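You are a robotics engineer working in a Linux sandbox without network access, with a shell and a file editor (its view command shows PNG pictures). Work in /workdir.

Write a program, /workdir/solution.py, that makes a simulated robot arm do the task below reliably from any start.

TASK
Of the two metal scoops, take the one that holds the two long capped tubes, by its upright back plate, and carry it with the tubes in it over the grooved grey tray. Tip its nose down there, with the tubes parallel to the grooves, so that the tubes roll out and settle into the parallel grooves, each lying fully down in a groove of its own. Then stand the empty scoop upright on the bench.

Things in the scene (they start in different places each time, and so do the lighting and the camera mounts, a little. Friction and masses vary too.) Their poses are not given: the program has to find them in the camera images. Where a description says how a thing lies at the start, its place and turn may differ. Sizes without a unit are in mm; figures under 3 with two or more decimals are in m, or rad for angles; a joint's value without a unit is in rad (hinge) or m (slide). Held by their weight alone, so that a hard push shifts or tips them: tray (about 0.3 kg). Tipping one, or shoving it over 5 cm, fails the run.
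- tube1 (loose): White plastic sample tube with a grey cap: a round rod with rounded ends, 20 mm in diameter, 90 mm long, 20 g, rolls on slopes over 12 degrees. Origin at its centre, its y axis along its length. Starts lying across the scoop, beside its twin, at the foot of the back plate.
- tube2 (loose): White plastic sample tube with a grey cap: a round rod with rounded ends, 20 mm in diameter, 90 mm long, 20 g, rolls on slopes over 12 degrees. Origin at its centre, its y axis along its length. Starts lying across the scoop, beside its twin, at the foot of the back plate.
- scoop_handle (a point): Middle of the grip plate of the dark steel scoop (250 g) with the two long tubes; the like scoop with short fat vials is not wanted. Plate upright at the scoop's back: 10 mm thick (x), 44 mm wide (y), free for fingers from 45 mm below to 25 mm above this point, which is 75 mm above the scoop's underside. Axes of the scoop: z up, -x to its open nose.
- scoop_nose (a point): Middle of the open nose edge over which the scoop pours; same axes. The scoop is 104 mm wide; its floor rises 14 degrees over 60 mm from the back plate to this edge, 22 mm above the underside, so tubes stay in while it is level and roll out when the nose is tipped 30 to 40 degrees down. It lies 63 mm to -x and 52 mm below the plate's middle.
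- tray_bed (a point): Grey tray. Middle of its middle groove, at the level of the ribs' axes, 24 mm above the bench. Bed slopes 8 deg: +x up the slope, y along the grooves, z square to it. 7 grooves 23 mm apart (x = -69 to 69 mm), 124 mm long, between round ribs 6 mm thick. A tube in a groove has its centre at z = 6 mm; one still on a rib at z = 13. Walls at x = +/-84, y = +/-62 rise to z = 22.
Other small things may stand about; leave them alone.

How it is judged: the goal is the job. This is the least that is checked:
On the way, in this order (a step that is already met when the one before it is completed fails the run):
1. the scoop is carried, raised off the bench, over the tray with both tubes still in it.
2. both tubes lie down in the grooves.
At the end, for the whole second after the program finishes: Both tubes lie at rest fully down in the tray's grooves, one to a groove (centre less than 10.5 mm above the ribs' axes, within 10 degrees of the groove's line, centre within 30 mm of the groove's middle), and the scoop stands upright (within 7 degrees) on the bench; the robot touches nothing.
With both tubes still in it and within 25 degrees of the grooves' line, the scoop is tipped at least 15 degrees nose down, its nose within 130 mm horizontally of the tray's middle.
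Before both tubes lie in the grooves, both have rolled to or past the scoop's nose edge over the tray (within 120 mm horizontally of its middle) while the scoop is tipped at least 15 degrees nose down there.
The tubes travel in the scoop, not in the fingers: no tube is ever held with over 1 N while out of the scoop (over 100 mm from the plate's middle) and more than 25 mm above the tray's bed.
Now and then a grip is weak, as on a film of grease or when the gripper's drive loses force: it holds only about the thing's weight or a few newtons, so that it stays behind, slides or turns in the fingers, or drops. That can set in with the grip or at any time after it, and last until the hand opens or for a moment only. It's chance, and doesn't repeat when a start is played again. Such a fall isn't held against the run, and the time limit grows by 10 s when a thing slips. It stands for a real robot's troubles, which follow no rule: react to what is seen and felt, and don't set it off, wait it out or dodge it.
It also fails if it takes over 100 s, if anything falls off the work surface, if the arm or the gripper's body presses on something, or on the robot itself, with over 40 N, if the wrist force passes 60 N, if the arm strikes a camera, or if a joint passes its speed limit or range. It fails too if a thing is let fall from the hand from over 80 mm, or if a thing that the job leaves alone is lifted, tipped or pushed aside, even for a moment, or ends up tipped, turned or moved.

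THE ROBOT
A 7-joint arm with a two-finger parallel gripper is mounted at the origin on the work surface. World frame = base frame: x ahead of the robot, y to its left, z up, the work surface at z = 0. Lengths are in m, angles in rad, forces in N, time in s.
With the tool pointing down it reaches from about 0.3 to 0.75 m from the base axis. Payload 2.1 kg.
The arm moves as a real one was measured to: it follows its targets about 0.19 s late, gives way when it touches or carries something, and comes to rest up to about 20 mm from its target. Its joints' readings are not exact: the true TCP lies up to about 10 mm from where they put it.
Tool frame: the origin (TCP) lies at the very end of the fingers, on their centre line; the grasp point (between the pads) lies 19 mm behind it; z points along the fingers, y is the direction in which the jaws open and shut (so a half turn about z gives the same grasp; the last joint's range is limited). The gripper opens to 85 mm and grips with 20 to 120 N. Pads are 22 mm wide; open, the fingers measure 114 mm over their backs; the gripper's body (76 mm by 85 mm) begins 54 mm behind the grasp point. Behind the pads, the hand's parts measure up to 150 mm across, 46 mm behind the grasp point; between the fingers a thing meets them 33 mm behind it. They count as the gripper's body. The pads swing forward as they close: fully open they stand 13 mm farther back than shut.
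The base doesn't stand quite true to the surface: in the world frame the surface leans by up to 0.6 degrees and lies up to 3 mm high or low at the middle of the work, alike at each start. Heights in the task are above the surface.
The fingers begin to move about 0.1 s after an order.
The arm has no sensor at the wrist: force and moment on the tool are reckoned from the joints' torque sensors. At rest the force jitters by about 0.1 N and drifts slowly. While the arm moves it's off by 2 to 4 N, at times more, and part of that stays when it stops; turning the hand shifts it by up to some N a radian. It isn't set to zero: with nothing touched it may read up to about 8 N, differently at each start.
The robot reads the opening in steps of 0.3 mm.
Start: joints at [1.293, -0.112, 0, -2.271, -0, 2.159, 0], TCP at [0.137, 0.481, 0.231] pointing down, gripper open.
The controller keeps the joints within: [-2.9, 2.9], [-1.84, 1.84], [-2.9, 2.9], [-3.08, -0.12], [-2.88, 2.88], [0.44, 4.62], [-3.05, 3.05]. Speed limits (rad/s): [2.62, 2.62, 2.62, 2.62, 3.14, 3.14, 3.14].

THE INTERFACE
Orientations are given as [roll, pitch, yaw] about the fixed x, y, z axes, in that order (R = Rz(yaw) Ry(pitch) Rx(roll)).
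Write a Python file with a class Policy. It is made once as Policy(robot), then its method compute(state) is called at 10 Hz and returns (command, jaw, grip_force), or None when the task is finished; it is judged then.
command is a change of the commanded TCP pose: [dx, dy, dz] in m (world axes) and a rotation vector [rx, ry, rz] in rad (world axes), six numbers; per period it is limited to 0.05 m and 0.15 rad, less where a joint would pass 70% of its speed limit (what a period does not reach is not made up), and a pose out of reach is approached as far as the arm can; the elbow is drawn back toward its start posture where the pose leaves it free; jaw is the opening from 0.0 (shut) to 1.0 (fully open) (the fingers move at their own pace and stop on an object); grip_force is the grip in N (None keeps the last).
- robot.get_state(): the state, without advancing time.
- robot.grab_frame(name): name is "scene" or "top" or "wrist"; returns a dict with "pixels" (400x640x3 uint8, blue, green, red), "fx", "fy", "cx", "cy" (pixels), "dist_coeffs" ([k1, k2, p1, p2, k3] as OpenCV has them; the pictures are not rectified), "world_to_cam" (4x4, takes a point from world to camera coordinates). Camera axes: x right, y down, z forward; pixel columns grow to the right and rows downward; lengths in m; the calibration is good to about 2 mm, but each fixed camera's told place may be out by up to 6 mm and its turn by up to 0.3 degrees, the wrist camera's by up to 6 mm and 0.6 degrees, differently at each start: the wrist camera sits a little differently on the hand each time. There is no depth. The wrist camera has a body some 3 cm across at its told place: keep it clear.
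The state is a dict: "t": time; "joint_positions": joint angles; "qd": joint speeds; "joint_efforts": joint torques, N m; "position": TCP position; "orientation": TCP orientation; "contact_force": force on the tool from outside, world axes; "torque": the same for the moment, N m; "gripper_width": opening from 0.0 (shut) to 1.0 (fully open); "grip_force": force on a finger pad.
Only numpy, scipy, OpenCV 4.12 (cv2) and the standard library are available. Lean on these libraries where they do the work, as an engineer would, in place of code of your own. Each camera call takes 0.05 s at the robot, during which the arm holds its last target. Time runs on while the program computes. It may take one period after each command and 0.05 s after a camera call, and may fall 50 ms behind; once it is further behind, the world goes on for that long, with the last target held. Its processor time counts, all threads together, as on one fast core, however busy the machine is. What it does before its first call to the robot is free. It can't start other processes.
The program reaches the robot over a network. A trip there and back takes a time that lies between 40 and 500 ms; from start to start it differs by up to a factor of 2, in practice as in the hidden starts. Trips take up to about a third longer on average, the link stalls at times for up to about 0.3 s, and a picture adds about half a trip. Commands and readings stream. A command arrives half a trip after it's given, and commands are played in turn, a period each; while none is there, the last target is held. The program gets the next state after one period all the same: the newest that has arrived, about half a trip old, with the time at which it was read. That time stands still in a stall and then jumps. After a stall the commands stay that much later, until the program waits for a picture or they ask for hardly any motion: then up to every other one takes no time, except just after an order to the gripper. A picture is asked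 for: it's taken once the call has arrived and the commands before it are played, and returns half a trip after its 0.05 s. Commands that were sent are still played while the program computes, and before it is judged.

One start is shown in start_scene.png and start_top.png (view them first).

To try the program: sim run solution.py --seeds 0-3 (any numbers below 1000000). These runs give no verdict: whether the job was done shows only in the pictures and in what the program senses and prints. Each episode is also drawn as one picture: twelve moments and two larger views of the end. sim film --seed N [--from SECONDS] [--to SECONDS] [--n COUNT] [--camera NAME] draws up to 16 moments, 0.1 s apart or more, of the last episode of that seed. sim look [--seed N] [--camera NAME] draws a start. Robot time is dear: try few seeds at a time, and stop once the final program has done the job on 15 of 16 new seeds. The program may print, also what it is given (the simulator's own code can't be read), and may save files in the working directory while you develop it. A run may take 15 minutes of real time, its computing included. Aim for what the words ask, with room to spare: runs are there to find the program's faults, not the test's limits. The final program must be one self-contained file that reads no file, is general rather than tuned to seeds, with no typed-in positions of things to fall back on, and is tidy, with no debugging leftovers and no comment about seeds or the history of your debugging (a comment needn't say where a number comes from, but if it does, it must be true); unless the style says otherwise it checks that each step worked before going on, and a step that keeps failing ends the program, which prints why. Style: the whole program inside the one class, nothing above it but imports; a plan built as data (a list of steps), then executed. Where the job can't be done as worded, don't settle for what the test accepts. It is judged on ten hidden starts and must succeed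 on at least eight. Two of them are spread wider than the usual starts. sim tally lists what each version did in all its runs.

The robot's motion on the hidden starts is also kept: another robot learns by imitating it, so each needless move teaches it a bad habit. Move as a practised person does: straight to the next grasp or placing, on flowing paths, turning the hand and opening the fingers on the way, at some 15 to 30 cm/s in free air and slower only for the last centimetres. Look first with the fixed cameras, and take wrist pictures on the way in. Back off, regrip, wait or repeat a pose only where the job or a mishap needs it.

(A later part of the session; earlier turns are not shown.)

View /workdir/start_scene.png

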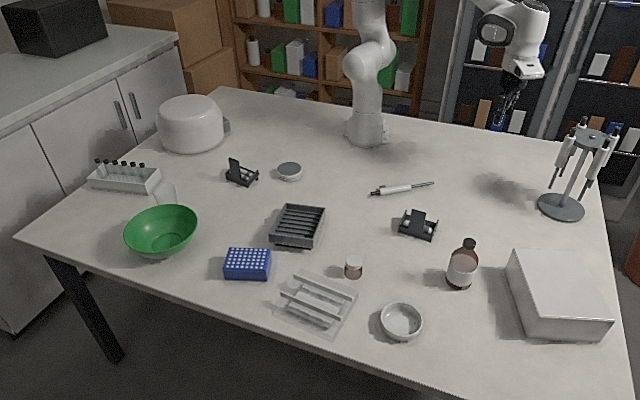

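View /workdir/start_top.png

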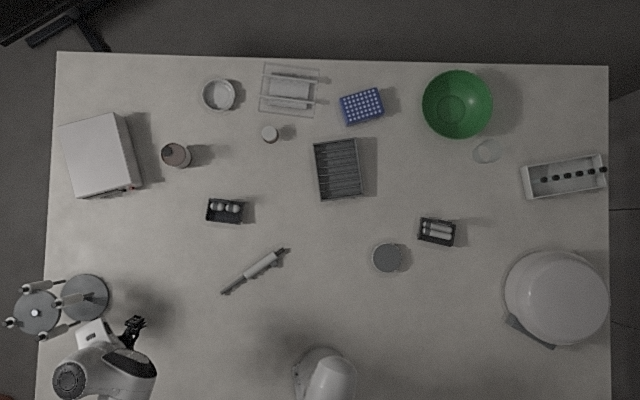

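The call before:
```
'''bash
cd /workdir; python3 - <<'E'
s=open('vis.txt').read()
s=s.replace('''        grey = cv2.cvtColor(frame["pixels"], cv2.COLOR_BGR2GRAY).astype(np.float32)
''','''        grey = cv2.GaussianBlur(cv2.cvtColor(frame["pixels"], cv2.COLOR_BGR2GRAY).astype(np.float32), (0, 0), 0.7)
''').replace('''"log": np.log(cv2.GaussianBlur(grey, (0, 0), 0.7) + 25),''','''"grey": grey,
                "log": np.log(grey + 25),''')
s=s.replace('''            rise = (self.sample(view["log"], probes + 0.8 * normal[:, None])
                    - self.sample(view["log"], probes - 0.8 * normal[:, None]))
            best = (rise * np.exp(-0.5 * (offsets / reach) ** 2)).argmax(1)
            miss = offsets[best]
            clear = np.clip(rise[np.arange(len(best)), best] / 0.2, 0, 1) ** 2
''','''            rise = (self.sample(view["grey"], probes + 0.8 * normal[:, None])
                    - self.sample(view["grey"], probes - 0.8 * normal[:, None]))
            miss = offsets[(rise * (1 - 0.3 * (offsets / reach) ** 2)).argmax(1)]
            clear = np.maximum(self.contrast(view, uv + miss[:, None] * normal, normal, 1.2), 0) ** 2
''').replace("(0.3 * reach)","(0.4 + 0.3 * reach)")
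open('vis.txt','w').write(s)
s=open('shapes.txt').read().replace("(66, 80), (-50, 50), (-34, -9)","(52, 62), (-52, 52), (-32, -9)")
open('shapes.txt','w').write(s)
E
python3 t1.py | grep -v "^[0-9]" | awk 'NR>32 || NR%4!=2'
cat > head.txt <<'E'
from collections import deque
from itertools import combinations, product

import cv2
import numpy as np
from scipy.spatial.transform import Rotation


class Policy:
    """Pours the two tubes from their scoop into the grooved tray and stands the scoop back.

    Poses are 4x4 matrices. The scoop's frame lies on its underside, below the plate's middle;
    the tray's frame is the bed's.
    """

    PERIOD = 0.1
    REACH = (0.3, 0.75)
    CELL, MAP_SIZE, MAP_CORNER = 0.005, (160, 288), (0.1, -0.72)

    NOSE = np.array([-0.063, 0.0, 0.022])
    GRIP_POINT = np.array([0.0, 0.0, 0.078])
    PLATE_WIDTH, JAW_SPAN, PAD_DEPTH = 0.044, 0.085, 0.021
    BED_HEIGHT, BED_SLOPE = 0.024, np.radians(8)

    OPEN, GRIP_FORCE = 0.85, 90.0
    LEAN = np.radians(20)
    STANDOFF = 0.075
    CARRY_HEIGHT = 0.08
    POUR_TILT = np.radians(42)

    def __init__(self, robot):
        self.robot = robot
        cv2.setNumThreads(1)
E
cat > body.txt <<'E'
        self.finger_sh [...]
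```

View /workdir/a.png

```text
   0.88 0.92 [ 566.14 -304.73   -0.      0.     -0.     13.31] [ 551.85 -308.23   -0.      0.      0.     13.28]
   0.34 0.39 [454.44  72.34  24.     0.    -8.   164.12] [458.16  76.73  24.    -0.    -8.   164.17]
   0.32 0.52 [455.63  72.1   24.     0.    -8.   -17.47] [439.37  68.89  24.    -0.    -8.   -17.17]
   0.91 0.96 [ 422.56 -302.68   -0.     -0.     -0.     -0.38] [ 436.58 -308.49   -0.      0.     -0.     -0.63]
   0.73 0.83 [584.12  20.13  24.     0.    -8.    15.28] [600.53  14.55  24.    -0.    -8.    15.58]
   0.77 0.54 [ 582.18   19.7    24.     -0.     -8.   -164.92] [ 583.81    8.65   24.     -0.     -8.   -165.43]
   0.93 0.96 [ 505.77 -306.2    -0.      0.     -0.    -16.69] [ 504.42 -296.03   -0.      0.     -0.    -16.97]
   0.46 0.43 [498.24  75.65  24.    -0.    -8.   166.55] [479.25  74.15  24.    -0.    -8.   166.85]
   0.47 0.64 [499.65  75.21  24.     0.    -8.   -14.61] [498.22  82.11  24.     0.    -8.   -14.07]
   0.93 0.96 [ 582.54 -255.65   -0.      0.     -0.    -16.26] [ 585.26 -250.34   -0.      0.     -0.    -16.44]
   0.50 0.55 [504.83 -19.52  24.    -0.    -8.     2.49] [513.77 -29.18  24.     0.    -8.     2.57]
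   0.48 0.40 [ 502.75  -19.51   24.      0.     -8.   -176.89] [ 496.42  -25.54   24.     -0.     -8.   -176.9 ]
   0.87 0.90 [ 528.98 -242.63   -0.      0.     -0.    -23.89] [ 528.26 -246.24   -0.      0.     -0.    -23.96]
   0.55 0.47 [515.08  87.97  24.    -0.    -8.   166.95] [533.01  95.96  24.     0.    -8.   166.75]
   0.58 0.55 [516.48  87.68  24.    -0.    -8.   -14.72] [516.12  86.12  24.    -0.    -8.   -14.58]
   0.84 0.83 [525.85 307.19  -0.     0.    -0.    11.12] [525.64 307.3   -0.     0.    -0.    11.2 ]
   0.53 0.40 [610.47  36.57  24.    -0.    -8.   175.5 ] [636.45  45.78  24.    -0.    -8.   175.38]
   0.47 0.63 [611.69  36.79  24.     0.    -8.    -5.32] [617.31  41.25  24.     0.    -8.    -4.85]
   0.86 0.98 [474.07 216.53  -0.     0.     0.   -22.32] [466.06 207.82  -0.     0.     0.   -22.16]
   0.50 0.41 [580.02  69.05  24.    -0.    -8.   173.88] [570.22  55.86  24.    -0.    -8.   173.76]
   0.49 0.68 [582.15  69.36  24.     0.    -8.    -6.59] [588.63  63.16  24.     0.    -8.    -6.86]
   0.92 0.96 [ 513.22 -333.17   -0.      0.     -0.     -2.99] [ 505.84 -328.92   -0.      0.     -0.     -3.26]
   0.57 0.43 [632.81 -17.72  24.    -0.    -8.   171.24] [647.65  -2.68  24.    -0.    -8.   171.24]
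   0.54 0.54 [634.29 -17.97  24.     0.    -8.    -9.55] [626.99 -10.99  24.     0.    -8.    -9.23]
[ 2.11 -1.84 -2.94] 0.95821714
[ 1.36  4.1  -2.26] 0.9718439
[ 3.54 -0.56 -0.74] 0.97580415
[-1.41 -0.11 -3.87] 0.98456514
[-2.33 -0.    3.27] 0.9285555
[-0.79 -1.76 -5.54] 0.95820904
[-4.98 -1.29  1.  ] 0.8875635
[-0.93  1.71 -2.83] 0.98782504
seed 0: ran (26.69 s, 0.23 s of it while the program computed)
  peaks (forces smoothed over 0.04 s; joint_speed as a share of its limit): {'wrist_N': 5.83, 'joint_speed': 0.43}
  printed:
    LOG 74025
seed 0 drawn, picture: /workdir/pics/film_10_0.png
1 run
seed 0 lag 0.7
0 1.42 survey [ 0.  0. -0.  0.  0. -0.] [0. 0. 0.] [ 1.5  1.2 -2. ] w85.1 g0 [ 1.3 -0.1 -0.  -2.3  0.   2.2 -0. ]
1 1.67 approach/glide [-0.7  1.3 -0.   0.  -0.   0.1] [0. 0. 0.] [ 1.5  1.2 -2. ] w85.1 g0 [ 1.3 -0.1  0.  -2.3 -0.   2.2  0. ]
2 1.80 approach/glide [-3.9  6.9  0.   0.1 -0.1  0.5] [0. 0. 0.] [ 1.5  1.2 -2. ] w85.1 g0 [ 1.3 -0.1  0.  -2.3 -0.   2.2  0. ]
3 1.87 approach/glide [-10.9  19.    0.    0.3  -0.4   1.4] [0. 0. 0.] [ 1.5  1.2 -2.1] w85.1 g0 [ 1.3 -0.1 -0.  -2.3 -0.   2.2 -0. ]
4 1.96 approach/glide [-21.6  37.7   0.1   0.7  -0.7   2.8] [0. 0. 0.] [ 1.5  1.2 -2.1] w85.1 g0 [ 1.3 -0.1  0.  -2.3 -0.   2.2  0. ]
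5 2.10 approach/glide [-34.7  60.7   0.2   1.1  -1.1   4.6] [0. 0. 0.] [ 1.6  1.2 -2.1] w85.1 g0 [ 1.3 -0.1  0.  -2.3  0.   2.2 -0. ]
6 2.21 approach/glide [-48.6  84.9   0.3   1.5  -1.6   6.4] [0. 0. 0.] [ 1.5  1.3 -2.1] w73.3 g0 [ 1.3 -0.1 -0.  -2.3 -0.   2.2 -0. ]
7 2.26 approach/glide [-62.5 109.2   0.5   1.9  -2.    8.2] [0. 0. 0.] [ 1.4  1.3 -2.1] w72.2 g0 [ 1.3 -0.1 -0.  -2.3 -0.   2.2 -0. ]
8 2.38 approach/glide [-75.2 132.6   0.2   2.3  -2.5   9.9] [ 0.1  0.1 -0.1] [ 0.6  1.8 -2.2] w72.2 g0 [ 1.3 -0.1 -0.  -2.3 -0.   2.2  0. ]
9 2.50 approach/glide [-83.9 151.7  -2.1   2.4  -2.7  10.9] [ 0.3  0.1 -0.4] [ 0.4  2.4 -3.1] w72.2 g0 [ 1.3 -0.1 -0.  -2.3  0.   2.2 -0. ]
10 2.58 approach/glide [-90.2 167.4  -4.2   2.5  -3.   11.6] [ 0.5  0.3 -0.7] [ 1.1  2.9 -2.6] w72.2 g0 [ 1.3 -0.1 -0.  -2.3  0.   2.2 -0. ]
11 2.68 approach/glide [-91.  175.7  -5.6   2.6  -3.1  11.5] [ 0.8  0.5 -1. ] [ 0.9  2.6 -3.4] w72.2 g0 [ 1.3 -0.1 -0.  -2.3  0.   2.2 -0. ]
12 2.76 approach/glide [-93.4 184.   -5.5   2.7  -3.2  11.8] [ 1.1  0.8 -1.3] [ 1.4  2.3 -3.5] w72.2 g0 [ 1.2 -0.2 -0.1 -2.4 -0.   2.2 -0. ]
13 2.87 approach/glide [-90.2 182.   -4.1   2.8  -2.9  11.5] [ 1.3  1.  -1.4] [ 1.1  1.3 -3. ] w72.2 g0 [ 1.2 -0.2 -0.1 -2.4 -0.   2.1 -0. ]
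14 2.98 approach/glide [-86.2 176.3  -1.9   2.9  -2.8  11. ] [ 1.5  1.1 -1.5] [ 2.3  2.4 -2.9] w72.2 g0 [ 1.2 -0.3 -0.1 -2.4 -0.   2.1 -0.1]
15 3.09 approach/glide [-84.7 172.5  -0.1   2.9  -2.8  10.9] [ 1.8  1.4 -1.6] [ 3.1  2.2 -3.5] w72.2 g0 [ 1.1 -0.3 -0.2 -2.5 -0.   2.1 -0.1]
16 3.18 approach/glide [-86.1 173.4   1.3   3.   -2.9  11.1] [ 2.1  1.5 -1.7] [ 2.5  0.8 -3.2] w72.2 g0 [ 1.1 -0.3 -0.2 -2.5 -0.   2.1 -0.1]
17 3.24 approach/glide [-92.2 182.8   2.4   3.2  -3.1  11.9] [ 2.3  1.6 -1.7] [ 2.6  1.1 -2.3] w72.2 g0 [ 1.1 -0.4 -0.2 -2.5 -0.   2.1 -0.1]
18 3.38 approach/glide [-88.3 173.4   3.4   3.1  -3.   11.4] [ 2.4  1.8 -1.8] [ 1.9  0.9 -2.9] w72.2 g0 [ 1.  -0.4 -0.2 -2.5 -0.1  2.1 -0.1]
19 3.46 approach/glide [-90.9 176.6   4.5   3.3  -3.1  11.7] [ 2.5  1.9 -1.8] [ 1.3  2.1 -2.3] w72.2 g0 [ 1.  -0.4 -0.2 -2.6 -0.1  2.  -0.2]
20 3.55 approach/glide [-92.4 177.8   5.6   3.4  -3.2  11.9] [ 2.7  2.  -1.9] [ 1.5  2.4 -3.4] w72.2 g0 [ 1.  -0.4 -0.3 -2.6 -0.1  2.  -0.2]
21 3.69 approach/glide [-87.2 166.7   6.4   3.3  -3.2  11.2] [ 2.9  2.1 -1.9] [ 2.5  1.5 -3.6] w72.2 g0 [ 0.9 -0.4 -0.3 -2.6 -0.1  2.  -0.2]
22 3.80 approach/glide [-87.4 163.8   6.6   3.4  -3.3  11.1] [ 3.   2.1 -1.9] [ 3.1  0.6 -3.3] w72.2 g0 [ 0.8 -0.4 -0.3 -2.6 -0.1  2.  -0.3]
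23 3.86 approach/glide [-94.6 173.4   7.7   3.8  -3.6  11.9] [ 3.   2.2 -2. ] [ 3.   0.2 -2.8] w72.2 g0 [ 0.8 -0.4 -0.3 -2.6 -0.2  2.  -0.3]
24 4.00 approach/glide [-93.5 162.4   8.3   4.1  -3.8  11.2] [ 3.   2.1 -2.1] [ 2.3  1.6 -3. ] w72.2 g0 [ 0.7 -0.4 -0.4 -2.6 -0.2  2.  -0.3]
25 4.08 approach/glide [-99.  168.3  10.5   4.4  -4.2  11.7] [ 2.9  2.1 -2.1] [ 2.9  1.6 -3.3] w72.2 g0 [ 0.7 -0.4 -0.4 -2.6 -0.2  2.  -0.3]
26 4.18 approach/glide [-99.5 166.6  13.    4.6  -4.5  11.6] [ 2.8  2.1 -2.1] [ 3.5  1.2 -3.6] w72.2 g0 [ 0.7 -0.4 -0.4 -2.5 -0.2  2.  -0.4]
27 4.29 approach/glide [-99.2 165.1  15.2   4.7  -4.8  11.5] [ 2.7  2.  -2.1] [ 4.5  0.4 -3.8] w72.2 g0 [ 0.6 -0.4 -0.4 -2.5 -0.2  2.  -0.4]
28 4.41 approach/glide [-97.2 161.1  17.2   4.5  -4.9  11.2] [ 2.5  2.  -2.1] [ 3.   0.3 -5. ] w72.2 g0 [ 0.6 -0.3 -0.5 -2.5 -0.2  2.  -0.4]
29 4.47 approach/glide [-101.9  168.5   20.     4.4   -5.2   11.9] [ 2.4  2.  -2.1] [ 4.5  0.  -3.5] w72.2 g0 [ 0.5 -0.3 -0.5 -2.4 -0.2  2.  -0.5]
30 4.59 approach/glide [-99.5 162.3  22.6   3.7  -5.2  11.9] [ 2.3  1.9 -2.1] [ 4.  -0.3 -3.5] w72.2 g0 [ 0.5 -0.2 -0.5 -2.4 -0.2  2.  -0.5]
31 4.69 approach/glide [-99.6 160.3  26.2   3.2  -5.3  12.1] [ 2.2  1.8 -2. ] [ 3.8 -0.  -3.6] w72.2 g0 [ 0.5 -0.2 -0.5 -2.3 -0.2  2.  -0.5]
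32 4.77 approach/glide [-103.1  165.5   31.2    3.1   -5.4   12.6] [ 2.   1.7 -2. ] [ 4.2 -0.7 -4.2] w72.2 g0 [ 0.4 -0.1 -0.5 -2.3 -0.2  2.  -0.6]
33 4.90 approach/glide [-98.6 156.7  36.4   2.7  -5.2  12. ] [ 1.8  1.6 -1.9] [ 4.2 -0.5 -4.3] w72.2 g0 [ 0.4 -0.  -0.5 -2.2 -0.2  2.  -0.6]
34 5.00 approach/glide [-97.2 153.9  44.2   2.5  -5.1  11.9] [ 1.6  1.5 -1.8] [ 3.8 -0.9 -4.8] w72.2 g0 [ 0.3  0.  -0.5 -2.1 -0.1  2.  -0.6]
35 5.08 approach/glide [-94.7 149.4  54.    2.4  -5.   11.8] [ 1.5  1.3 -1.8] [ 4.7 -1.1 -3.7] w72.2 g0 [ 0.3  0.1 -0.5 -2.1 -0.1  2.  -0.6]
36 5.20 approach/glide [-83.1 127.8  61.2   1.9  -4.6  10.6] [ 1.3  1.2 -1.7] [ 3.9 -2.  -3.4] w72.2 g0 [ 0.2  0.2 -0.5 -2.  -0.1  2.  -0.7]
37 5.29 approach/glide [-71.7 106.4  63.5   1.4  -4.1   9.3] [ 1.1  1.2 -1.6] [ 5.  -1.6 -3.9] w72.2 g0 [ 0.2  0.3 -0.5 -1.9 -0.1  1.9 -0.7]
38 5.39 approach/glide [-58.7  82.3  60.    0.8  -3.5   7.5] [ 1.   0.9 -1.5] [ 5.3 -1.2 -3.8] w72.2 g0 [ 0.2  0.3 -0.5 -1.8 -0.   1.9 -0.7]
39 6.07 grasp/glide [-5.3 -2.6 -6.9 -0.7  0.2  1.9] [-0.4  0.3 -3.3] [ 5.6 -2.4 -5.5] w72.2 g0 [-0.1  0.7 -0.4 -1.4  0.   1.8 -0.7]
40 6.15 grasp/glide [-3.1 -1.3 -4.1 -0.6  0.2  2. ] [-1.1 -0.1 -4.6] [ 5.5 -2.2 -5.5] w72.2 g0 [-0.1  0.7 -0.4 -1.4  0.   1.8 -0.7]
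41 6.22 grasp/glide [-0.1  0.3  2.5 -0.6  0.2  2. ] [-1.3 -0.3 -5.1] [ 5.7 -2.7 -5.5] w72.2 g0 [-0.1  0.7 -0.4 -1.4  0.   1.8 -0.7]
42 6.37 grasp/glide [ 4.2  2.3 12.2 -0.7  0.1  1.9] [-1.2 -0.5 -4.9] [ 5.9 -2.2 -5.6] w72.2 g0 [-0.1  0.7 -0.4 -1.4  0.   1.8 -0.7]
43 6.47 grasp/glide [ 7.9  4.7 21.6 -0.7  0.1  1.8] [-1.1 -0.7 -4.8] [ 5.8 -2.3 -5.6] w72.2 g0 [-0.1  0.7 -0.4 -1.4  0.   1.8 -0.7]
44 6.56 grasp/glide [11.6  7.9 31.2 -0.6  0.2  1.7] [-1.1 -0.7 -4.7] [ 5.6 -2.5 -5.8] w72.2 g0 [-0.1  0.7 -0.4 -1.4  0.   1.8 -0.7]
45 6.64 grasp/glide [15.9 11.5 40.7 -0.3  0.1  1.4] [-1.  -0.5 -4.7] [ 5.7 -2.2 -5.3] w72.2 g0 [-0.1  0.7 -0.4 -1.4  0.   1.8 -0.7]
46 6.75 grasp/glide [19.9 14.5 49.  -0.  -0.   1. ] [-0.9 -0.3 -4.9] [ 5.8 -1.9 -4.8] w72.2 g0 [-0.1  0.7 -0.4 -1.4  0.   1.8 -0.7]
47 6.83 grasp/glide [22.3 16.6 55.   0.2 -0.   0.7] [-0.8 -0.  -5.1] [ 5.5 -1.9 -5. ] w72.2 g0 [-0.1  0.7 -0.4 -1.4  0.   1.8 -0.7]
48 6.97 grasp/glide [21.8 16.9 54.9  0.8  0.1  0.1] [-0.9  0.2 -5.1] [ 5.6 -1.5 -3.8] w72.2 g0 [-0.1  0.7 -0.4 -1.4  0.   1.8 -0.7]
49 7.06 grasp/glide [19.5 15.9 52.1  1.1  0.5 -0.2] [-1.1  0.3 -5.1] [ 5.2 -2.  -4.2] w72.2 g0 [-0.2  0.7 -0.3 -1.4  0.   1.8 -0.7]
50 7.17 grasp/glide [15.6 12.8 43.   1.2  0.7 -0.4] [-1.2  0.3 -5.1] [ 5.5 -1.6 -3.4] w72.2 g0 [-0.2  0.8 -0.3 -1.4  0.   1.8 -0.7]
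51 7.27 grasp/settle [11.7  9.5 32.8  1.2  0.8 -0.5] [-1.3  0.2 -5. ] [ 6.1 -1.5 -4.5] w72.2 g0 [-0.2  0.8 -0.3 -1.4  0.   1.8 -0.7]
52 7.36 grasp/settle [ 8.2  6.7 23.7  1.2  0.9 -0.5] [-1.4  0.1 -5.1] [ 5.8 -2.8 -4.9] w72.2 g0 [-0.2  0.8 -0.3 -1.4  0.   1.8 -0.7]
53 7.47 grasp/settle [ 4.6  4.1 14.5  1.1  1.  -0.5] [-1.6  0.  -5.1] [ 6.5 -3.4 -5.5] w72.2 g0 [-0.2  0.8 -0.3 -1.4  0.   1.9 -0.7]
54 7.57 grasp/settle [ 2.1  2.4  8.5  1.   1.  -0.5] [-1.7 -0.  -5.3] [ 6.7 -2.6 -5. ] w72.2 g0 [-0.2  0.8 -0.3 -1.4 -0.   1.9 -0.7]
55 7.66 grasp/settle [ 0.9  1.6  5.2  0.9  1.  -0.4] [-1.8  0.  -5.2] [ 6.9 -2.3 -5.1] w72.2 g0 [-0.2  0.8 -0.3 -1.4 -0.   1.9 -0.7]
56 7.75 grasp/settle [ 0.9  1.3  3.7  0.8  0.9 -0.4] [-1.7  0.1 -5.3] [ 7.  -2.1 -5.2] w72.2 g0 [-0.2  0.8 -0.3 -1.4 -0.   1.9 -0.7]
57 7.87 grasp/settle [ 1.6  1.2  2.9  0.6  0.9 -0.3] [-1.2  0.4 -4.7] [ 7.2 -2.  -4.7] w72.2 g0 [-0.2  0.8 -0.3 -1.4 -0.   1.9 -0.7]
58 7.97 grasp/settle [ 2.3  1.3  2.3  0.5  0.8 -0.3] [-0.7  0.6 -4.3] [ 6.9 -2.2 -4.9] w72.2 g0 [-0.2  0.8 -0.3 -1.4 -0.   1.9 -0.7]
59 8.06 grasp/settle [ 2.8  1.2  1.9  0.4  0.7 -0.2] [-0.2  0.8 -4. ] [ 7.  -2.  -4.8] w72.2 g0 [-0.2  0.8 -0.3 -1.4 -0.   1.9 -0.7]
60 8.13 grasp/settle [ 3.2  1.   1.5  0.4  0.7 -0.2] [ 0.3  0.8 -4. ] [ 6.9 -2.  -4.8] w72.2 g0 [-0.2  0.8 -0.3 -1.4 -0.   1.9 -0.7]
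61 8.25 grasp/settle [ 3.8  0.6  1.   0.3  0.6 -0.1] [ 0.7  0.8 -4. ] [ 6.6 -2.2 -4.6] w72.2 g0 [-0.2  0.8 -0.3 -1.4 -0.   1.9 -0.7]
62 8.35 grasp/settle [ 4.2  0.2  0.5  0.2  0.5 -0.1] [ 1.2  0.6 -4.2] [ 6.5 -2.3 -4.3] w72.2 g0 [-0.2  0.8 -0.2 -1.4 -0.   1.9 -0.7]
63 8.47 grasp/settle [ 4.3 -0.3 -0.4  0.1  0.4 -0.1] [ 1.5  0.4 -4.6] [ 6.6 -2.2 -4.2] w72.2 g0 [-0.3  0.8 -0.2 -1.4 -0.1  1.9 -0.7]
64 8.56 grasp/settle [ 4.2 -0.8 -1.2  0.1  0.4 -0.1] [ 1.9  0.2 -4.9] [ 6.6 -1.9 -4.2] w72.2 g0 [-0.3  0.8 -0.2 -1.4 -0.1  1.9 -0.7]
65 8.68 grasp/settle [ 3.8 -1.5 -2.3  0.   0.3 -0.1] [ 2.2 -0.1 -5.3] [ 6.6 -2.3 -4.3] w72.2 g0 [-0.3  0.8 -0.2 -1.4 -0.1  1.9 -0.7]
66 8.75 grasp/settle [ 3.5 -1.7 -2.8 -0.   0.3 -0.1] [ 2.5 -0.3 -5.7] [ 6.7 -2.2 -4.4] w72.2 g0 [-0.3  0.8 -0.2 -1.4 -0.1  1.9 -0.7]
67 8.86 grasp/settle [ 3.1 -1.8 -3.  -0.   0.2 -0.1] [ 2.6 -0.5 -6. ] [ 6.7 -2.2 -4.3] w72.2 g0 [-0.3  0.8 -0.2 -1.5 -0.1  1.9 -0.7]
68 8.96 grasp/settle [ 2.8 -1.6 -2.8 -0.   0.2 -0.1] [ 2.7 -0.6 -6.2] [ 6.6 -2.4 -4.4] w72.2 g0 [-0.3  0.8 -0.2 -1.5 -0.1  1.9 -0.7]
69 9.07 grasp/settle [ 2.4 -1.4 -2.3 -0.   0.2 -0.1] [ 2.8 -0.6 -6.2] [ 6.3 -2.7 -4.6] w72.2 g0 [-0.3  0.8 -0.2 -1.5 -0.1  1.9 -0.7]
70 9.17 grasp [ 2.1 -1.1 -1.8  0.   0.1 -0.1] [ 2.8 -0.6 -6.2] [ 6.4 -2.6 -4.6] w72.2 g0 [-0.3  0.8 -0.2 -1.5 -0.1  1.9 -0.7]
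71 9.27 grasp [ 1.7 -0.8 -1.4  0.   0.1 -0.1] [ 2.8 -0.6 -6.2] [ 6.3 -2.7 -4.3] w72.2 g0 [-0.3  0.8 -0.2 -1.5 -0.1  1.9 -0.6]
72 9.36 grasp [ 1.5 -0.5 -1.   0.1  0.1 -0.1] [ 2.8 -0.6 -6.2] [ 6.6 -2.6 -4.5] w72.2 g0 [-0.3  0.8 -0.2 -1.5 -0.1  1.9 -0.6]
73 9.45 grasp [ 1.2 -0.3 -0.6  0.1  0.1 -0.1] [ 2.8 -0.6 -6.2] [ 6.3 -2.8 -4.6] w72.2 g0 [-0.3  0.7 -0.2 -1.5 -0.1  1.9 -0.6]
74 9.57 grasp [ 1.  -0.1 -0.2  0.1  0.1 -0. ] [ 2.8 -0.6 -6.2] [ 6.4 -3.  -4.7] w72.2 g0 [-0.3  0.7 -0.2 -1.5 -0.1  1.9 -0.6]
75 9.66 grasp [ 0.9  0.  -0.1  0.1  0.  -0. ] [ 2.8 -0.6 -6.2] [ 6.3 -3.2 -4.8] w69.9 g0 [-0.3  0.7 -0.2 -1.5 -0.1  1.9 -0.6]
76 9.71 grasp [ 0.9  0.1 -0.   0.1  0.  -0. ] [ 2.8 -0.6 -6.2] [ 6.4 -3.2 -4.8] w63.0 g0 [-0.3  0.7 -0.2 -1.5 -0.1  1.9 -0.6]
77 9.82 grasp [ 0.8  0.3 -0.   0.1  0.  -0. ] [ 2.8 -0.6 -6.2] [ 7.1 -3.3 -3.8] w46.9 g0 [-0.3  0.7 -0.2 -1.5 -0.1  1.9 -0.6]
78 9.97 lift/glide [ 1.5  0.7  0.1  0.1 -0.1 -0. ] [ 2.8 -0.6 -6.2] [ 6.2 -3.9 -6.2] w42.6 g91 [-0.3  0.7 -0.2 -1.5 -0.1  1.9 -0.6]
79 10.05 lift/glide [ 1.   0.9 -5.   0.1 -0.1 -0. ] [ 2.8 -0.6 -6.2] [ 5.7 -3.4 -4.6] w42.6 g91 [-0.3  0.7 -0.2 -1.5 -0.1  1.9 -0.6]
80 10.16 lift/glide [  1.    0.9 -14.    0.   -0.1  -0. ] [ 2.8 -0.6 -6.2] [ 5.8 -3.1 -3.6] w42.6 g92 [-0.3  0.7 -0.2 -1.5 -0.1  1.9 -0.6]
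81 10.25 lift/glide [  1.    0.9 -26.3   0.   -0.1  -0. ] [ 2.8 -0.6 -6.2] [ 5.6 -3.1 -3.4] w42.6 g92 [-0.3  0.7 -0.2 -1.5 -0.1  1.9 -0.6]
82 10.38 lift/glide [  1.    0.9 -39.6   0.   -0.1  -0.1] [ 2.8 -0.6 -6.2] [ 5.7 -3.1 -3.4] w42.6 g92 [-0.3  0.7 -0.2 -1.5 -0.1  1.9 -0.6]
83 10.47 lift/glide [  1.1   0.8 -52.9   0.   -0.1  -0.1] [ 2.8 -0.6 -6.2] [ 5.7 -3.1 -3.7] w42.6 g92 [-0.3  0.7 -0.2 -1.5 -0.1  1.9 -0.6]
84 10.57 lift/glide [  1.1   0.8 -65.1   0.   -0.1  -0.1] [ 2.8 -0.6 -6.2] [ 5.5 -3.4 -4.9] w42.6 g92 [-0.3  0.7 -0.2 -1.5 -0.1  1.9 -0.6]
85 10.65 lift/glide [  1.1   0.6 -73.7   0.   -0.1  -0.1] [ 2.8 -0.6 -6.2] [ 5.8 -3.6 -6.6] w42.6 g91 [-0.3  0.7 -0.2 -1.5 -0.1  1.9 -0.6]
86 10.77 lift/glide [  2.1   0.1 -75.5  -0.   -0.4  -0.1] [ 2.8 -0.6 -6.2] [ 5.2 -3.2 -7.3] w42.6 g91 [-0.3  0.7 -0.2 -1.5 -0.1  1.9 -0.6]
87 10.87 lift/glide [  4.2  -0.8 -70.   -0.2  -0.8  -0. ] [ 2.8 -0.6 -6.2] [ 5.2 -3.  -6.9] w42.6 g91 [-0.3  0.7 -0.2 -1.5 -0.1  1.9 -0.6]
88 11.50 carry/glide [ 177.9 -369.    49.5    3.2    4.8   29.6] [ 3.3 -0.1 -6.3] [ 4.4 -3.  -8. ] w42.6 g91 [-0.3  0.6 -0.2 -1.5 -0.1  1.8 -0.6]
< truncated lines 129-144 >
....8 -223.6   62.7    2.1    7.7   19. ] [  6.8   2.1 -12.3] [ 6.5 -4.2 -6.9] w42.6 g91 [-0.2  0.5 -0.1 -1.6 -0.1  1.8 -0.3]
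105 13.22 carry/glide [ 112.4 -199.    65.3    1.9    8.    17. ] [  7.    2.  -12.3] [ 6.  -5.5 -7.1] w42.6 g91 [-0.2  0.5 -0.1 -1.7 -0.1  1.8 -0.2]
106 13.33 carry/glide [ 102.4 -177.7   67.5    1.7    8.3   15.2] [  7.1   2.1 -12.2] [ 4.  -5.8 -7. ] w42.6 g91 [-0.1  0.5 -0.1 -1.7 -0.   1.8 -0.2]
107 13.42 carry/glide [  94.7 -161.4   69.2    1.5    8.6   13.9] [  7.2   2.2 -12.1] [ 4.1 -4.5 -6.9] w42.6 g91 [-0.1  0.4 -0.  -1.7 -0.   1.8 -0.1]
108 13.53 carry/glide [  84.  -138.7   71.7    1.3    8.9   12. ] [  7.2   2.2 -12. ] [ 4.6 -4.2 -7.1] w42.6 g91 [-0.1  0.4 -0.  -1.8 -0.   1.8 -0.1]
109 13.61 carry/glide [  77.2 -124.1   73.2    1.1    9.1   10.8] [  7.2   2.2 -11.9] [ 5.6 -5.7 -7. ] w42.6 g91 [-0.1  0.4 -0.  -1.8 -0.   1.8 -0. ]
110 13.68 carry/glide [  71.6 -111.    74.2    0.9    9.2    9.7] [  7.2   2.2 -11.8] [ 5.5 -6.4 -7.6] w42.6 g91 [-0.1  0.4 -0.  -1.8  0.   1.8  0. ]
111 13.82 carry/glide [ 60.2 -83.2  75.8   0.5   9.3   7.4] [  7.1   2.2 -11.7] [ 6.  -6.1 -7.4] w42.6 g91 [-0.1  0.4 -0.  -1.8  0.   1.8  0.1]
112 14.52 pour/sweep [30.5 -1.6 85.5 -0.8  8.5 -0.2] [  6.4   1.2 -11. ] [ 5.1 -6.3 -7. ] w42.6 g91 [ 0.   0.4  0.  -1.9  0.1  1.9  0.3]
113 14.68 pour/sweep [30.4 -1.5 85.4 -0.9  8.5 -0.3] [  5.8   0.2 -10.6] [ 5.2 -6.3 -7.2] w42.6 g91 [ 0.   0.4  0.  -1.9  0.1  1.9  0.3]
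114 14.78 pour/sweep [30.3 -1.5 85.4 -0.9  8.5 -0.3] [  5.4  -0.6 -10.2] [ 5.2 -6.3 -7.1] w42.6 g91 [ 0.   0.4  0.  -1.9  0.1  1.9  0.3]
115 14.89 pour/sweep [30.4 -1.5 85.3 -0.9  8.5 -0.3] [ 5.  -1.2 -9.8] [ 5.2 -6.6 -7. ] w42.6 g91 [ 0.   0.4  0.  -1.9  0.1  1.9  0.3]
116 14.99 pour/sweep [30.4 -1.5 85.3 -0.9  8.5 -0.3] [ 4.8 -1.8 -9.5] [ 5.2 -6.6 -7. ] w42.6 g91 [ 0.   0.4  0.  -1.9  0.1  1.9  0.3]
117 15.05 pour/sweep [30.7 -1.3 85.  -0.8  8.4 -0.4] [ 4.7 -2.1 -9.3] [ 5.1 -6.6 -6.8] w42.6 g91 [ 0.   0.4  0.  -1.9  0.1  1.9  0.3]
118 15.19 pour/sweep [31.9 -0.1 82.5 -0.6  7.8 -0.6] [ 4.9 -2.4 -9.5] [ 5.1 -6.6 -6.3] w42.6 g91 [ 0.   0.3  0.  -1.9  0.1  1.9  0.3]
119 15.26 pour/sweep [32.2  0.2 80.7 -0.5  7.3 -0.7] [ 5.2 -2.8 -9.7] [ 5.  -6.7 -6.2] w42.6 g91 [ 0.   0.3  0.  -1.9  0.1  1.9  0.3]
120 15.38 pour/sweep [32.3  0.6 76.2 -0.3  6.  -0.9] [  5.8  -3.3 -10.1] [ 5.2 -7.4 -6.4] w42.6 g92 [ 0.   0.3  0.  -1.9  0.1  1.9  0.3]
121 15.48 pour/sweep [31.1  1.9 71.8 -0.1  4.5 -1.1] [  6.3  -3.5 -10.5] [ 5.  -7.1 -6.2] w42.6 g92 [ 0.   0.3  0.  -2.   0.1  2.   0.3]
122 15.59 pour/sweep [28.3  4.1 66.9  0.2  2.7 -1.2] [  6.8  -3.4 -10.9] [ 6.3 -7.6 -6.6] w42.6 g92 [ 0.   0.3  0.  -2.   0.1  2.   0.3]
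123 15.67 pour/sweep [25.   5.5 64.2  0.4  1.7 -1.3] [  7.1  -3.2 -11.1] [ 7.  -6.6 -7.1] w42.6 g92 [ 0.   0.3  0.  -2.   0.1  2.1  0.3]
124 15.78 pour/sweep [21.   7.2 60.8  0.7  0.1 -1.4] [  7.2  -2.6 -11.2] [ 7.4 -5.9 -6.6] w42.6 g92 [ 0.   0.2  0.  -2.1  0.1  2.1  0.3]
125 15.89 pour/sweep [17.3  7.9 56.1  0.9 -2.1 -1.4] [  7.3  -2.  -11.4] [ 6.4 -5.7 -6. ] w42.6 g92 [ 0.   0.2  0.  -2.2  0.1  2.2  0.3]
126 15.99 pour/sweep [13.5  7.4 51.9  0.8 -4.  -1.3] [  7.4  -1.5 -11.4] [ 6.3 -5.1 -5.9] w42.6 g92 [ 0.   0.2  0.  -2.2  0.1  2.2  0.3]
127 16.08 pour/sweep [ 9.6  6.7 48.3  0.7 -5.7 -1.2] [  7.4  -1.1 -11.5] [ 6.8 -5.1 -5.6] w42.6 g92 [ 0.1  0.2  0.  -2.3  0.1  2.3  0.3]
128 16.16 pour/sweep [ 6.5  6.  45.8  0.6 -7.1 -1. ] [  7.3  -0.7 -11.6] [ 6.2 -5.3 -5.8] w42.6 g92 [ 0.1  0.1  0.  -2.3  0.   2.3  0.3]
129 16.27 pour/sweep [ 2.7  4.8 42.6  0.4 -9.  -0.8] [  7.   -0.5 -11.6] [ 6.3 -5.6 -4.6] w42.6 g92 [ 0.1  0.1  0.  -2.3  0.   2.4  0.4]
130 16.39 pour/sweep [ -0.5   3.   39.8   0.2 -11.   -0.7] [  6.5  -0.3 -11.6] [ 5.4 -5.9 -4.6] w42.6 g92 [ 0.1  0.1  0.  -2.4  0.   2.4  0.4]
131 16.50 pour/sweep [ -2.3   1.4  38.    0.  -12.5  -0.5] [  6.   -0.3 -11.4] [ 6.7 -5.5 -5. ] w42.6 g92 [ 0.1  0.1  0.  -2.4 -0.   2.5  0.4]
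132 16.58 pour/sweep [ -2.9   0.4  36.8  -0.1 -13.6  -0.4] [  5.4  -0.4 -11.3] [ 6.8 -5.6 -4.9] w42.6 g92 [ 0.1  0.1  0.  -2.4 -0.   2.5  0.4]
133 16.65 pour/sweep [ -3.1  -0.3  36.   -0.2 -14.4  -0.3] [  5.   -0.5 -11.2] [ 6.6 -5.1 -4.8] w42.6 g92 [ 0.1  0.   0.  -2.5 -0.   2.5  0.4]
134 16.79 pour/sweep [ -2.8  -1.3  34.7  -0.3 -16.2  -0.2] [  4.6  -0.6 -11. ] [ 6.5 -5.2 -5.1] w42.6 g99 [ 0.1  0.   0.  -2.5 -0.1  2.6  0.5]
135 16.88 pour/sweep [ -2.   -1.8  34.2  -0.4 -17.3  -0.2] [  4.4  -0.8 -10.7] [ 7.  -5.6 -4.3] w42.3 g102 [ 0.1  0.   0.  -2.5 -0.1  2.6  0.5]
136 16.98 pour/sweep [ -0.8  -2.2  33.5  -0.5 -18.6  -0.1] [  4.3  -1.  -10.5] [ 7.  -6.  -4.4] w42.3 g103 [ 0.1  0.   0.  -2.5 -0.1  2.6  0.5]
137 17.09 pour/sweep [  0.6  -2.5  32.7  -0.5 -20.1  -0. ] [  4.1  -1.2 -10.3] [ 6.  -5.4 -1.7] w42.3 g104 [ 0.1 -0.   0.  -2.5 -0.1  2.7  0.5]
138 17.19 pour/sweep [  1.8  -2.4  32.5  -0.6 -21.5   0.1] [  3.9  -1.3 -10. ] [ 6.  -5.4 -2.6] w42.3 g103 [ 0.1 -0.   0.  -2.6 -0.2  2.7  0.5]
139 17.30 pour/sweep [  3.2  -2.3  32.   -0.7 -23.    0.2] [ 3.7 -1.3 -9.7] [ 5.8 -5.9 -2.4] w42.3 g103 [ 0.1 -0.   0.  -2.6 -0.2  2.7  0.6]
140 17.40 pour/sweep [  4.6  -1.8  31.6  -0.7 -24.5   0.3] [ 3.4 -1.2 -9.5] [ 5.6 -6.9 -2.2] w42.3 g103 [ 0.1 -0.   0.  -2.6 -0.3  2.7  0.6]
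141 17.49 pour/sweep [  5.7  -0.9  31.2  -0.8 -25.8   0.4] [ 3.  -1.  -9.2] [ 5.2 -8.  -2.3] w42.3 g103 [ 0.1 -0.   0.  -2.6 -0.3  2.8  0.7]
142 17.57 pour/sweep [  6.8   0.2  30.9  -0.8 -26.9   0.5] [ 2.7 -0.5 -9. ] [ 4.8 -7.6 -3. ] w42.3 g103 [ 0.1 -0.   0.  -2.6 -0.3  2.8  0.7]
143 17.68 pour/sweep [  9.4   1.2  30.6  -0.7 -28.4   0.5] [ 2.4  0.  -8.8] [ 5.1 -7.5 -4.4] w42.3 g103 [ 0.1 -0.   0.  -2.6 -0.4  2.8  0.8]
144 17.75 pour/glide [ 11.1   1.3  30.   -0.7 -29.3   0.5] [ 2.3  0.4 -8.8] [ 4.8 -6.8 -4. ] w42.3 g103 [ 0.1 -0.   0.  -2.6 -0.4  2.8  0.8]
145 17.86 pour/glide [ 13.7   1.   29.1  -0.6 -30.5   0.4] [ 2.1  0.6 -8.8] [ 4.8 -6.1 -3.9] w42.3 g103 [ 0.1 -0.   0.1 -2.7 -0.5  2.9  0.8]
146 17.99 pour/glide [ 16.6   0.6  28.4  -0.6 -31.8   0.3] [ 2.   0.6 -8.9] [ 5.2 -6.1 -3.1] w42.3 g103 [ 0.  -0.   0.1 -2.7 -0.6  2.9  0.9]
147 18.09 pour/glide [ 18.5   0.4  28.3  -0.5 -32.5   0.2] [ 1.9  0.5 -9. ] [ 5.5 -6.  -2.8] w42.3 g103 [ 0.  -0.   0.1 -2.7 -0.6  2.9  0.9]
148 18.17 pour/glide [ 19.7   0.2  28.3  -0.4 -32.9   0.1] [ 1.8  0.3 -9.1] [ 5.8 -5.8 -3.1] w42.3 g103 [ 0.  -0.   0.1 -2.7 -0.6  2.9  0.9]
149 18.29 pour/glide [ 21.   -0.2  28.4  -0.3 -33.3  -0. ] [ 1.6  0.1 -9.1] [ 5.6 -6.1 -3.1] w42.3 g103 [ 0.  -0.   0.1 -2.7 -0.6  2.9  1. ]
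150 18.38 pour/glide [ 21.3  -0.6  28.4  -0.3 -33.3  -0.1] [ 1.3  0.  -9.1] [ 5.5 -6.5 -3. ] w42.3 g103 [ 0.  -0.   0.1 -2.7 -0.6  2.9  1. ]
151 18.48 pour/glide [ 21.4  -0.1  28.6   0.1 -33.1  -1.1] [ 0.8  0.2 -9.2] [ 5.4 -6.1 -3. ] w42.3 g103 [ 0.  -0.   0.1 -2.7 -0.6  2.9  1. ]
152 18.59 pour/glide [ 21.3   0.1  29.6   0.9 -31.8  -2.2] [ 0.2  0.1 -9.3] [ 5.2 -6.3 -3. ] w42.3 g103 [ 0.  -0.   0.1 -2.7 -0.5  2.9  0.9]
153 18.68 pour/glide [ 21.2  -1.7  32.3   0.9 -29.8  -2.5] [-0.3 -0.2 -9.4] [ 4.5 -5.7 -3.8] w42.3 g103 [ 0.  -0.   0.1 -2.6 -0.4  2.9  0.8]
154 18.76 pour/glide [ 22.2  -3.5  37.    0.7 -27.8  -2.5] [-0.9 -0.5 -9.3] [ 4.7 -6.1 -4.3] w42.3 g103 [ 0.1 -0.   0.1 -2.6 -0.3  2.8  0.7]
155 18.87 pour/glide [ 25.2  -5.   46.7   0.5 -24.5  -2.3] [-1.5 -0.9 -8.7] [ 5.8 -7.  -3.9] w42.3 g103 [ 0.1 -0.   0.  -2.6 -0.2  2.7  0.6]
156 19.57 stand/glide [-1.2  0.7  2.4 -1.3 -2.7 -0.6] [-1.4 -0.9 -8.2] [ 6.7 -5.5 -5. ] w42.3 g103 [ 0.1  0.1  0.  -2.2  0.   2.3  0.3]
157 19.65 stand/glide [-1.1  5.7  1.4 -1.3 -2.7 -0.9] [-1.5 -1.  -8. ] [ 6.6 -5.2 -4.7] w42.3 g103 [ 0.1  0.1  0.  -2.2  0.   2.3  0.3]
158 19.73 stand/glide [-1.8 16.6  1.1 -1.3 -3.  -1.7] [-1.7 -1.  -7.9] [ 6.5 -5.2 -4.4] w42.3 g103 [ 0.1  0.1  0.  -2.2  0.   2.3  0.3]
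159 19.83 stand/glide [-3.  33.4  1.4 -1.2 -3.6 -2.9] [-1.8 -1.  -7.8] [ 6.4 -5.3 -4.4] w42.3 g103 [ 0.1  0.1  0.  -2.2  0.   2.3  0.3]
160 19.93 stand/glide [-4.3 53.9  1.6 -1.2 -4.3 -4.3] [-1.8 -1.  -7.7] [ 6.4 -5.4 -4.4] w42.3 g103 [ 0.1  0.1  0.  -2.2  0.   2.3  0.3]
161 20.06 stand/glide [-6.4 75.9  1.9 -1.2 -4.9 -5.8] [-2.  -0.9 -7.5] [ 6.6 -5.  -4.5] w42.3 g103 [ 0.1  0.1  0.  -2.2  0.   2.3  0.3]
162 20.14 stand/glide [-8.6 97.5  2.3 -1.  -5.4 -7.2] [-2.4 -0.8 -7.2] [ 6.6 -4.5 -4.7] w42.3 g103 [ 0.1  0.2  0.  -2.2  0.   2.3  0.3]
163 20.27 stand/glide [-10.7 115.4   2.7  -0.9  -5.5  -8.1] [-2.8 -0.7 -7. ] [ 6.5 -4.1 -5.4] w42.3 g103 [ 0.1  0.2  0.  -2.2  0.   2.2  0.3]
164 20.35 stand/glide [-11.9 129.9   3.   -0.8  -5.6  -8.9] [-3.  -0.7 -6.8] [ 6.1 -4.4 -5. ] w42.3 g103 [ 0.1  0.2 -0.  -2.2  0.   2.2  0.3]
165 20.46 stand/glide [-12.4 135.7   3.2  -0.7  -5.5  -9.3] [-3.1 -0.7 -6.7] [ 6.9 -4.3 -5.8] w42.3 g103 [ 0.   0.2 -0.  -2.1  0.   2.2  0.2]
166 20.56 stand/glide [-12.4 137.5   3.2  -0.5  -5.4  -9.6] [-3.2 -0.7 -6.6] [ 7.5 -4.8 -5.5] w42.3 g103 [ 0.   0.2 -0.  -2.1  0.   2.2  0.2]
167 20.66 stand/glide [-12.2 136.8   3.2  -0.2  -5.3  -9.8] [-3.3 -0.7 -6.5] [ 7.7 -4.6 -5.9] w42.3 g103 [-0.   0.2 -0.  -2.1  0.   2.2  0.1]
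168 20.77 stand/glide [-11.7 134.6   3.    0.2  -5.1 -10. ] [-3.3 -0.7 -6.5] [ 6.2 -4.1 -4.8] w42.3 g103 [-0.   0.2 -0.1 -2.1  0.   2.1  0. ]
169 20.87 stand/glide [-11.3 135.4   2.8   0.6  -5.1 -10.2] [-3.4 -0.8 -6.4] [ 6. -5. -5.] w42.3 g103 [-0.1  0.2 -0.1 -2.   0.   2.1 -0. ]
170 20.97 stand/glide [-11.  136.8   2.6   0.8  -5.2 -10.3] [-3.4 -0.8 -6.3] [ 5.9 -4.1 -5.8] w42.3 g103 [-0.1  0.3 -0.1 -2.   0.   2.1 -0.1]
171 21.04 stand/glide [-11.2 142.9   2.9   0.9  -5.4 -10.8] [-3.5 -0.7 -6.3] [ 5.9 -4.3 -5.9] w42.3 g103 [-0.1  0.3 -0.1 -2.   0.   2.1 -0.1]
172 21.17 stand/glide [-10.6 138.4   3.5   0.9  -5.2 -10.4] [-3.5 -0.7 -6.3] [ 5.8 -3.6 -5. ] w42.3 g103 [-0.1  0.3 -0.1 -1.9 -0.   2.  -0.2]
173 21.27 stand/glide [-10.4 138.8   5.1   0.9  -5.3 -10.5] [-3.5 -0.7 -6.2] [ 6.  -3.2 -5.3] w42.3 g103 [-0.2  0.3 -0.1 -1.9 -0.   2.  -0.2]
174 21.32 stand/glide [-11.1 149.1  13.    0.9  -5.7 -11.3] [-3.6 -0.7 -6.2] [ 5.  -2.4 -5.3] w42.3 g103 [-0.2  0.4 -0.1 -1.9 -0.   2.  -0.3]
175 21.47 stand/glide [ -9.4 126.5  32.4   0.9  -5.4 -10.5] [-3.6 -0.6 -6.2] [ 5.5 -2.2 -6.7] w42.3 g103 [-0.2  0.4 -0.1 -1.8 -0.   2.  -0.3]
176 21.54 stand/glide [ -8.3 111.1  49.1   0.8  -5.4 -10.5] [-3.6 -0.7 -6.2] [ 6.1 -2.2 -6.8] w42.3 g103 [-0.2  0.4 -0.1 -1.8 -0.   2.  -0.4]
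177 21.66 stand/glide [-6.7 86.  59.7  0.8 -4.9 -9.4] [-3.6 -0.7 -6.1] [ 6.1 -2.1 -7.5] w42.3 g103 [-0.2  0.5 -0.1 -1.7 -0.1  1.9 -0.4]
178 21.75 stand/glide [-5.5 65.9 64.   0.8 -4.4 -8.3] [-3.6 -0.8 -6.1] [ 6.6 -1.2 -6.5] w42.3 g103 [-0.3  0.5 -0.1 -1.6 -0.1  1.9 -0.5]
179 21.84 stand/glide [-4.2 46.2 63.8  0.8 -3.8 -7. ] [-3.7 -0.8 -6.1] [ 6.  -1.9 -5.5] w42.3 g103 [-0.3  0.5 -0.1 -1.6 -0.1  1.9 -0.5]
180 21.96 stand/glide [-2.2 22.8 58.8  0.8 -3.  -5.2] [-3.7 -0.8 -6.1] [ 5.4 -3.1 -4.7] w42.3 g103 [-0.3  0.6 -0.1 -1.5 -0.1  1.9 -0.6]
181 22.05 stand/glide [-1.7 10.5 49.4  0.9 -2.4 -4. ] [-3.7 -0.8 -6.1] [ 5.1 -3.7 -4.1] w42.3 g103 [-0.3  0.6 -0.1 -1.5 -0.1  1.9 -0.6]
182 22.15 stand/glide [-3.7  5.9 35.3  1.1 -1.  -2.9] [-3.7 -0.8 -6.1] [ 5.6 -3.7 -6.2] w42.3 g103 [-0.3  0.7 -0.1 -1.5 -0.1  1.9 -0.6]
183 22.15 stand/glide [-3.7  5.9 38.7  1.1 -1.  -2.9] [-3.7 -0.8 -6.1] [ 5.6 -3.7 -6.2] w42.3 g103 [-0.3  0.7 -0.1 -1.5 -0.1  1.9 -0.6]
184 22.35 stand/glide [-5.2  7.3 13.   1.4  0.9 -1.4] [-3.7 -0.8 -6.1] [ 5.5 -2.1 -7.4] w42.3 g103 [-0.3  0.7 -0.1 -1.5 -0.1  1.9 -0.6]
185 22.43 stand/glide [-4.8  7.6 11.4  1.4  1.1 -1.2] [-3.7 -0.8 -6.1] [ 5.7 -1.6 -7.3] w42.3 g103 [-0.3  0.7 -0.1 -1.5 -0.1  1.9 -0.6]
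186 22.57 stand/glide [-3.   7.1 12.7  1.3  1.  -1. ] [-3.7 -0.8 -6.1] [ 5.5 -2.1 -6.6] w42.3 g103 [-0.3  0.7 -0.1 -1.4 -0.1  1.9 -0.6]
187 22.67 stand/glide [-1.5  6.5 14.5  1.3  0.9 -0.9] [-3.7 -0.8 -6.1] [ 5.3 -2.4 -6.8] w42.3 g103 [-0.3  0.7 -0.1 -1.4 -0.1  1.9 -0.6]
188 22.77 stand [-1.   6.3 15.   1.2  0.8 -0.9] [-3.7 -0.8 -6.1] [ 5.3 -2.2 -7.2] w42.3 g103 [-0.3  0.7 -0.1 -1.4 -0.1  1.9 -0.6]
189 22.84 stand [-1.1  6.4 14.6  1.2  0.8 -0.9] [-3.7 -0.8 -6.1] [ 5.5 -2.1 -6.9] w42.3 g103 [-0.3  0.7 -0.1 -1.4 -0.1  1.9 -0.6]
190 22.90 stand [-1.3  6.5 13.8  1.2  0.9 -0.9] [-3.7 -0.8 -6.1] [ 5.6 -1.9 -6.7] w42.3 g103 [-0.3  0.7 -0.1 -1.4 -0.1  1.9 -0.6]
191 23.03 stand [-1.4  6.5 10.4  1.3  0.9 -0.8] [-3.7 -0.8 -6.1] [ 5.6 -3.  -6.2] w42.3 g103 [-0.3  0.7 -0.1 -1.4 -0.1  1.9 -0.6]
192 23.16 stand [-1.5  6.4  6.   1.3  1.  -0.8] [-3.7 -0.8 -6.1] [ 5.6 -3.1 -6.5] w42.3 g103 [-0.3  0.7 -0.1 -1.4 -0.1  1.9 -0.6]
193 23.27 stand [-1.4  6.2  4.   1.2  1.  -0.7] [-3.7 -0.8 -6.1] [ 5.  -2.5 -5.2] w42.3 g103 [-0.3  0.8 -0.1 -1.4 -0.1  1.9 -0.6]
194 23.36 stand [-1.3  6.1  4.   1.2  1.  -0.7] [-3.7 -0.8 -6.1] [ 5.  -2.4 -5.4] w42.3 g103 [-0.3  0.8 -0.1 -1.4 -0.1  1.9 -0.6]
195 23.47 stand [-1.3  6.1  4.   1.2  1.  -0.7] [-3.7 -0.8 -6.1] [ 5.  -2.4 -5.3] w42.3 g103 [-0.3  0.8 -0.1 -1.4 -0.1  1.9 -0.6]
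196 23.50 stand/glide [-1.6  6.   3.   1.2  1.  -0.7] [-3.7 -0.8 -6.1] [ 5.  -2.3 -5.3] w42.3 g103 [-0.3  0.8 -0.1 -1.4 -0.1  1.9 -0.6]
197 23.67 stand/glide [-3.1  5.6 -0.9  1.2  1.  -0.7] [-3.7 -0.8 -6.1] [ 4.7 -2.5 -4.5] w49.5 g0 [-0.3  0.8 -0.1 -1.4 -0.1  1.9 -0.6]
198 23.75 stand/glide [-5.8  4.7 -8.7  1.2  1.  -0.6] [-3.7 -0.8 -6.1] [ 4.9 -2.6 -4.4] w61.6 g0 [-0.3  0.8 -0.1 -1.4 -0.1  1.9 -0.6]
199 23.84 stand/glide [ -9.7   3.6 -19.4   1.1   1.   -0.6] [-3.7 -0.8 -6.1] [ 5.  -2.6 -4.3] w71.9 g0 [-0.3  0.8 -0.1 -1.4 -0.1  1.9 -0.6]
200 23.95 stand/glide [-13.9   2.5 -31.1   1.1   1.   -0.6] [-3.7 -0.8 -6.1] [ 5.  -2.6 -4.5] w72.2 g0 [-0.3  0.8 -0.1 -1.4 -0.1  1.9 -0.6]
201 24.05 stand/glide [-18.1   1.3 -42.8   1.1   1.   -0.6] [-3.7 -0.8 -6.1] [ 5.1 -2.6 -4.7] w72.2 g0 [-0.3  0.8 -0.1 -1.4 -0.1  1.9 -0.6]
202 24.06 stand/glide [-21.9   0.3 -53.6   1.1   1.   -0.6] [-3.7 -0.8 -6.1] [ 5.  -2.6 -4.7] w72.2 g0 [-0.3  0.8 -0.1 -1.4 -0.1  1.9 -0.6]
203 24.06 stand/glide [-24.7  -0.4 -61.4   1.1   1.   -0.6] [-3.7 -0.8 -6.1] [ 5.  -2.6 -4.7] w72.2 g0 [-0.3  0.8 -0.1 -1.4 -0.1  1.9 -0.6]
204 24.37 stand/glide [-18.7  -2.  -59.3   0.8   0.2  -0.5] [-3.7 -0.8 -6.1] [ 5.5 -3.7 -4.9] w72.2 g0 [-0.3  0.8 -0.1 -1.4 -0.1  1.9 -0.6]
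205 24.48 stand/glide [-14.   -2.5 -53.6   0.7  -0.2  -0.4] [-3.7 -0.8 -6.1] [ 4.8 -3.4 -4.2] w72.2 g0 [-0.3  0.8 -0.1 -1.4 -0.1  1.9 -0.6]
206 25.22  [ 6.7  0.8 -1.4  0.4 -0.4 -0.4] [-3.7 -0.8 -6.1] [ 5.1 -2.6 -5.4] w72.2 g0 [-0.3  0.8 -0.1 -1.3 -0.1  1.7 -0.6]
  approach/glide scoop_shape 0.93 [ 565.2 -317.4    3.5   -0.    -0.2   13.8] inhand [  33.7   11.2  129.  -178.5   20.1    1.3]
  lift/glide scoop_shape 0.96 [ 568.4 -317.4   71.8   -0.7   -2.1   12.2] inhand [  25.6    0.9   53.3 -179.6   20.4    1.2]
  carry/glide scoop_shape 0.61 [530.2  38.7  83.8  -0.9   0.6 -15.6] inhand [  25.9    1.1   52.6 -179.6   20.9    1.2]
  carry/glide rim_shape 0.60 [451.9  66.5  17.2  -0.1  -8.1 -16. ] inhand [ -26.7   -7.2  144.8 -178.7   29.5    1.9]
  pour/glide scoop_shape 0.70 [549.5  34.9  96.   -0.4 -18.9 -16.7] inhand [  25.3    0.7   52.9 -179.7   20.5    1.1]
```

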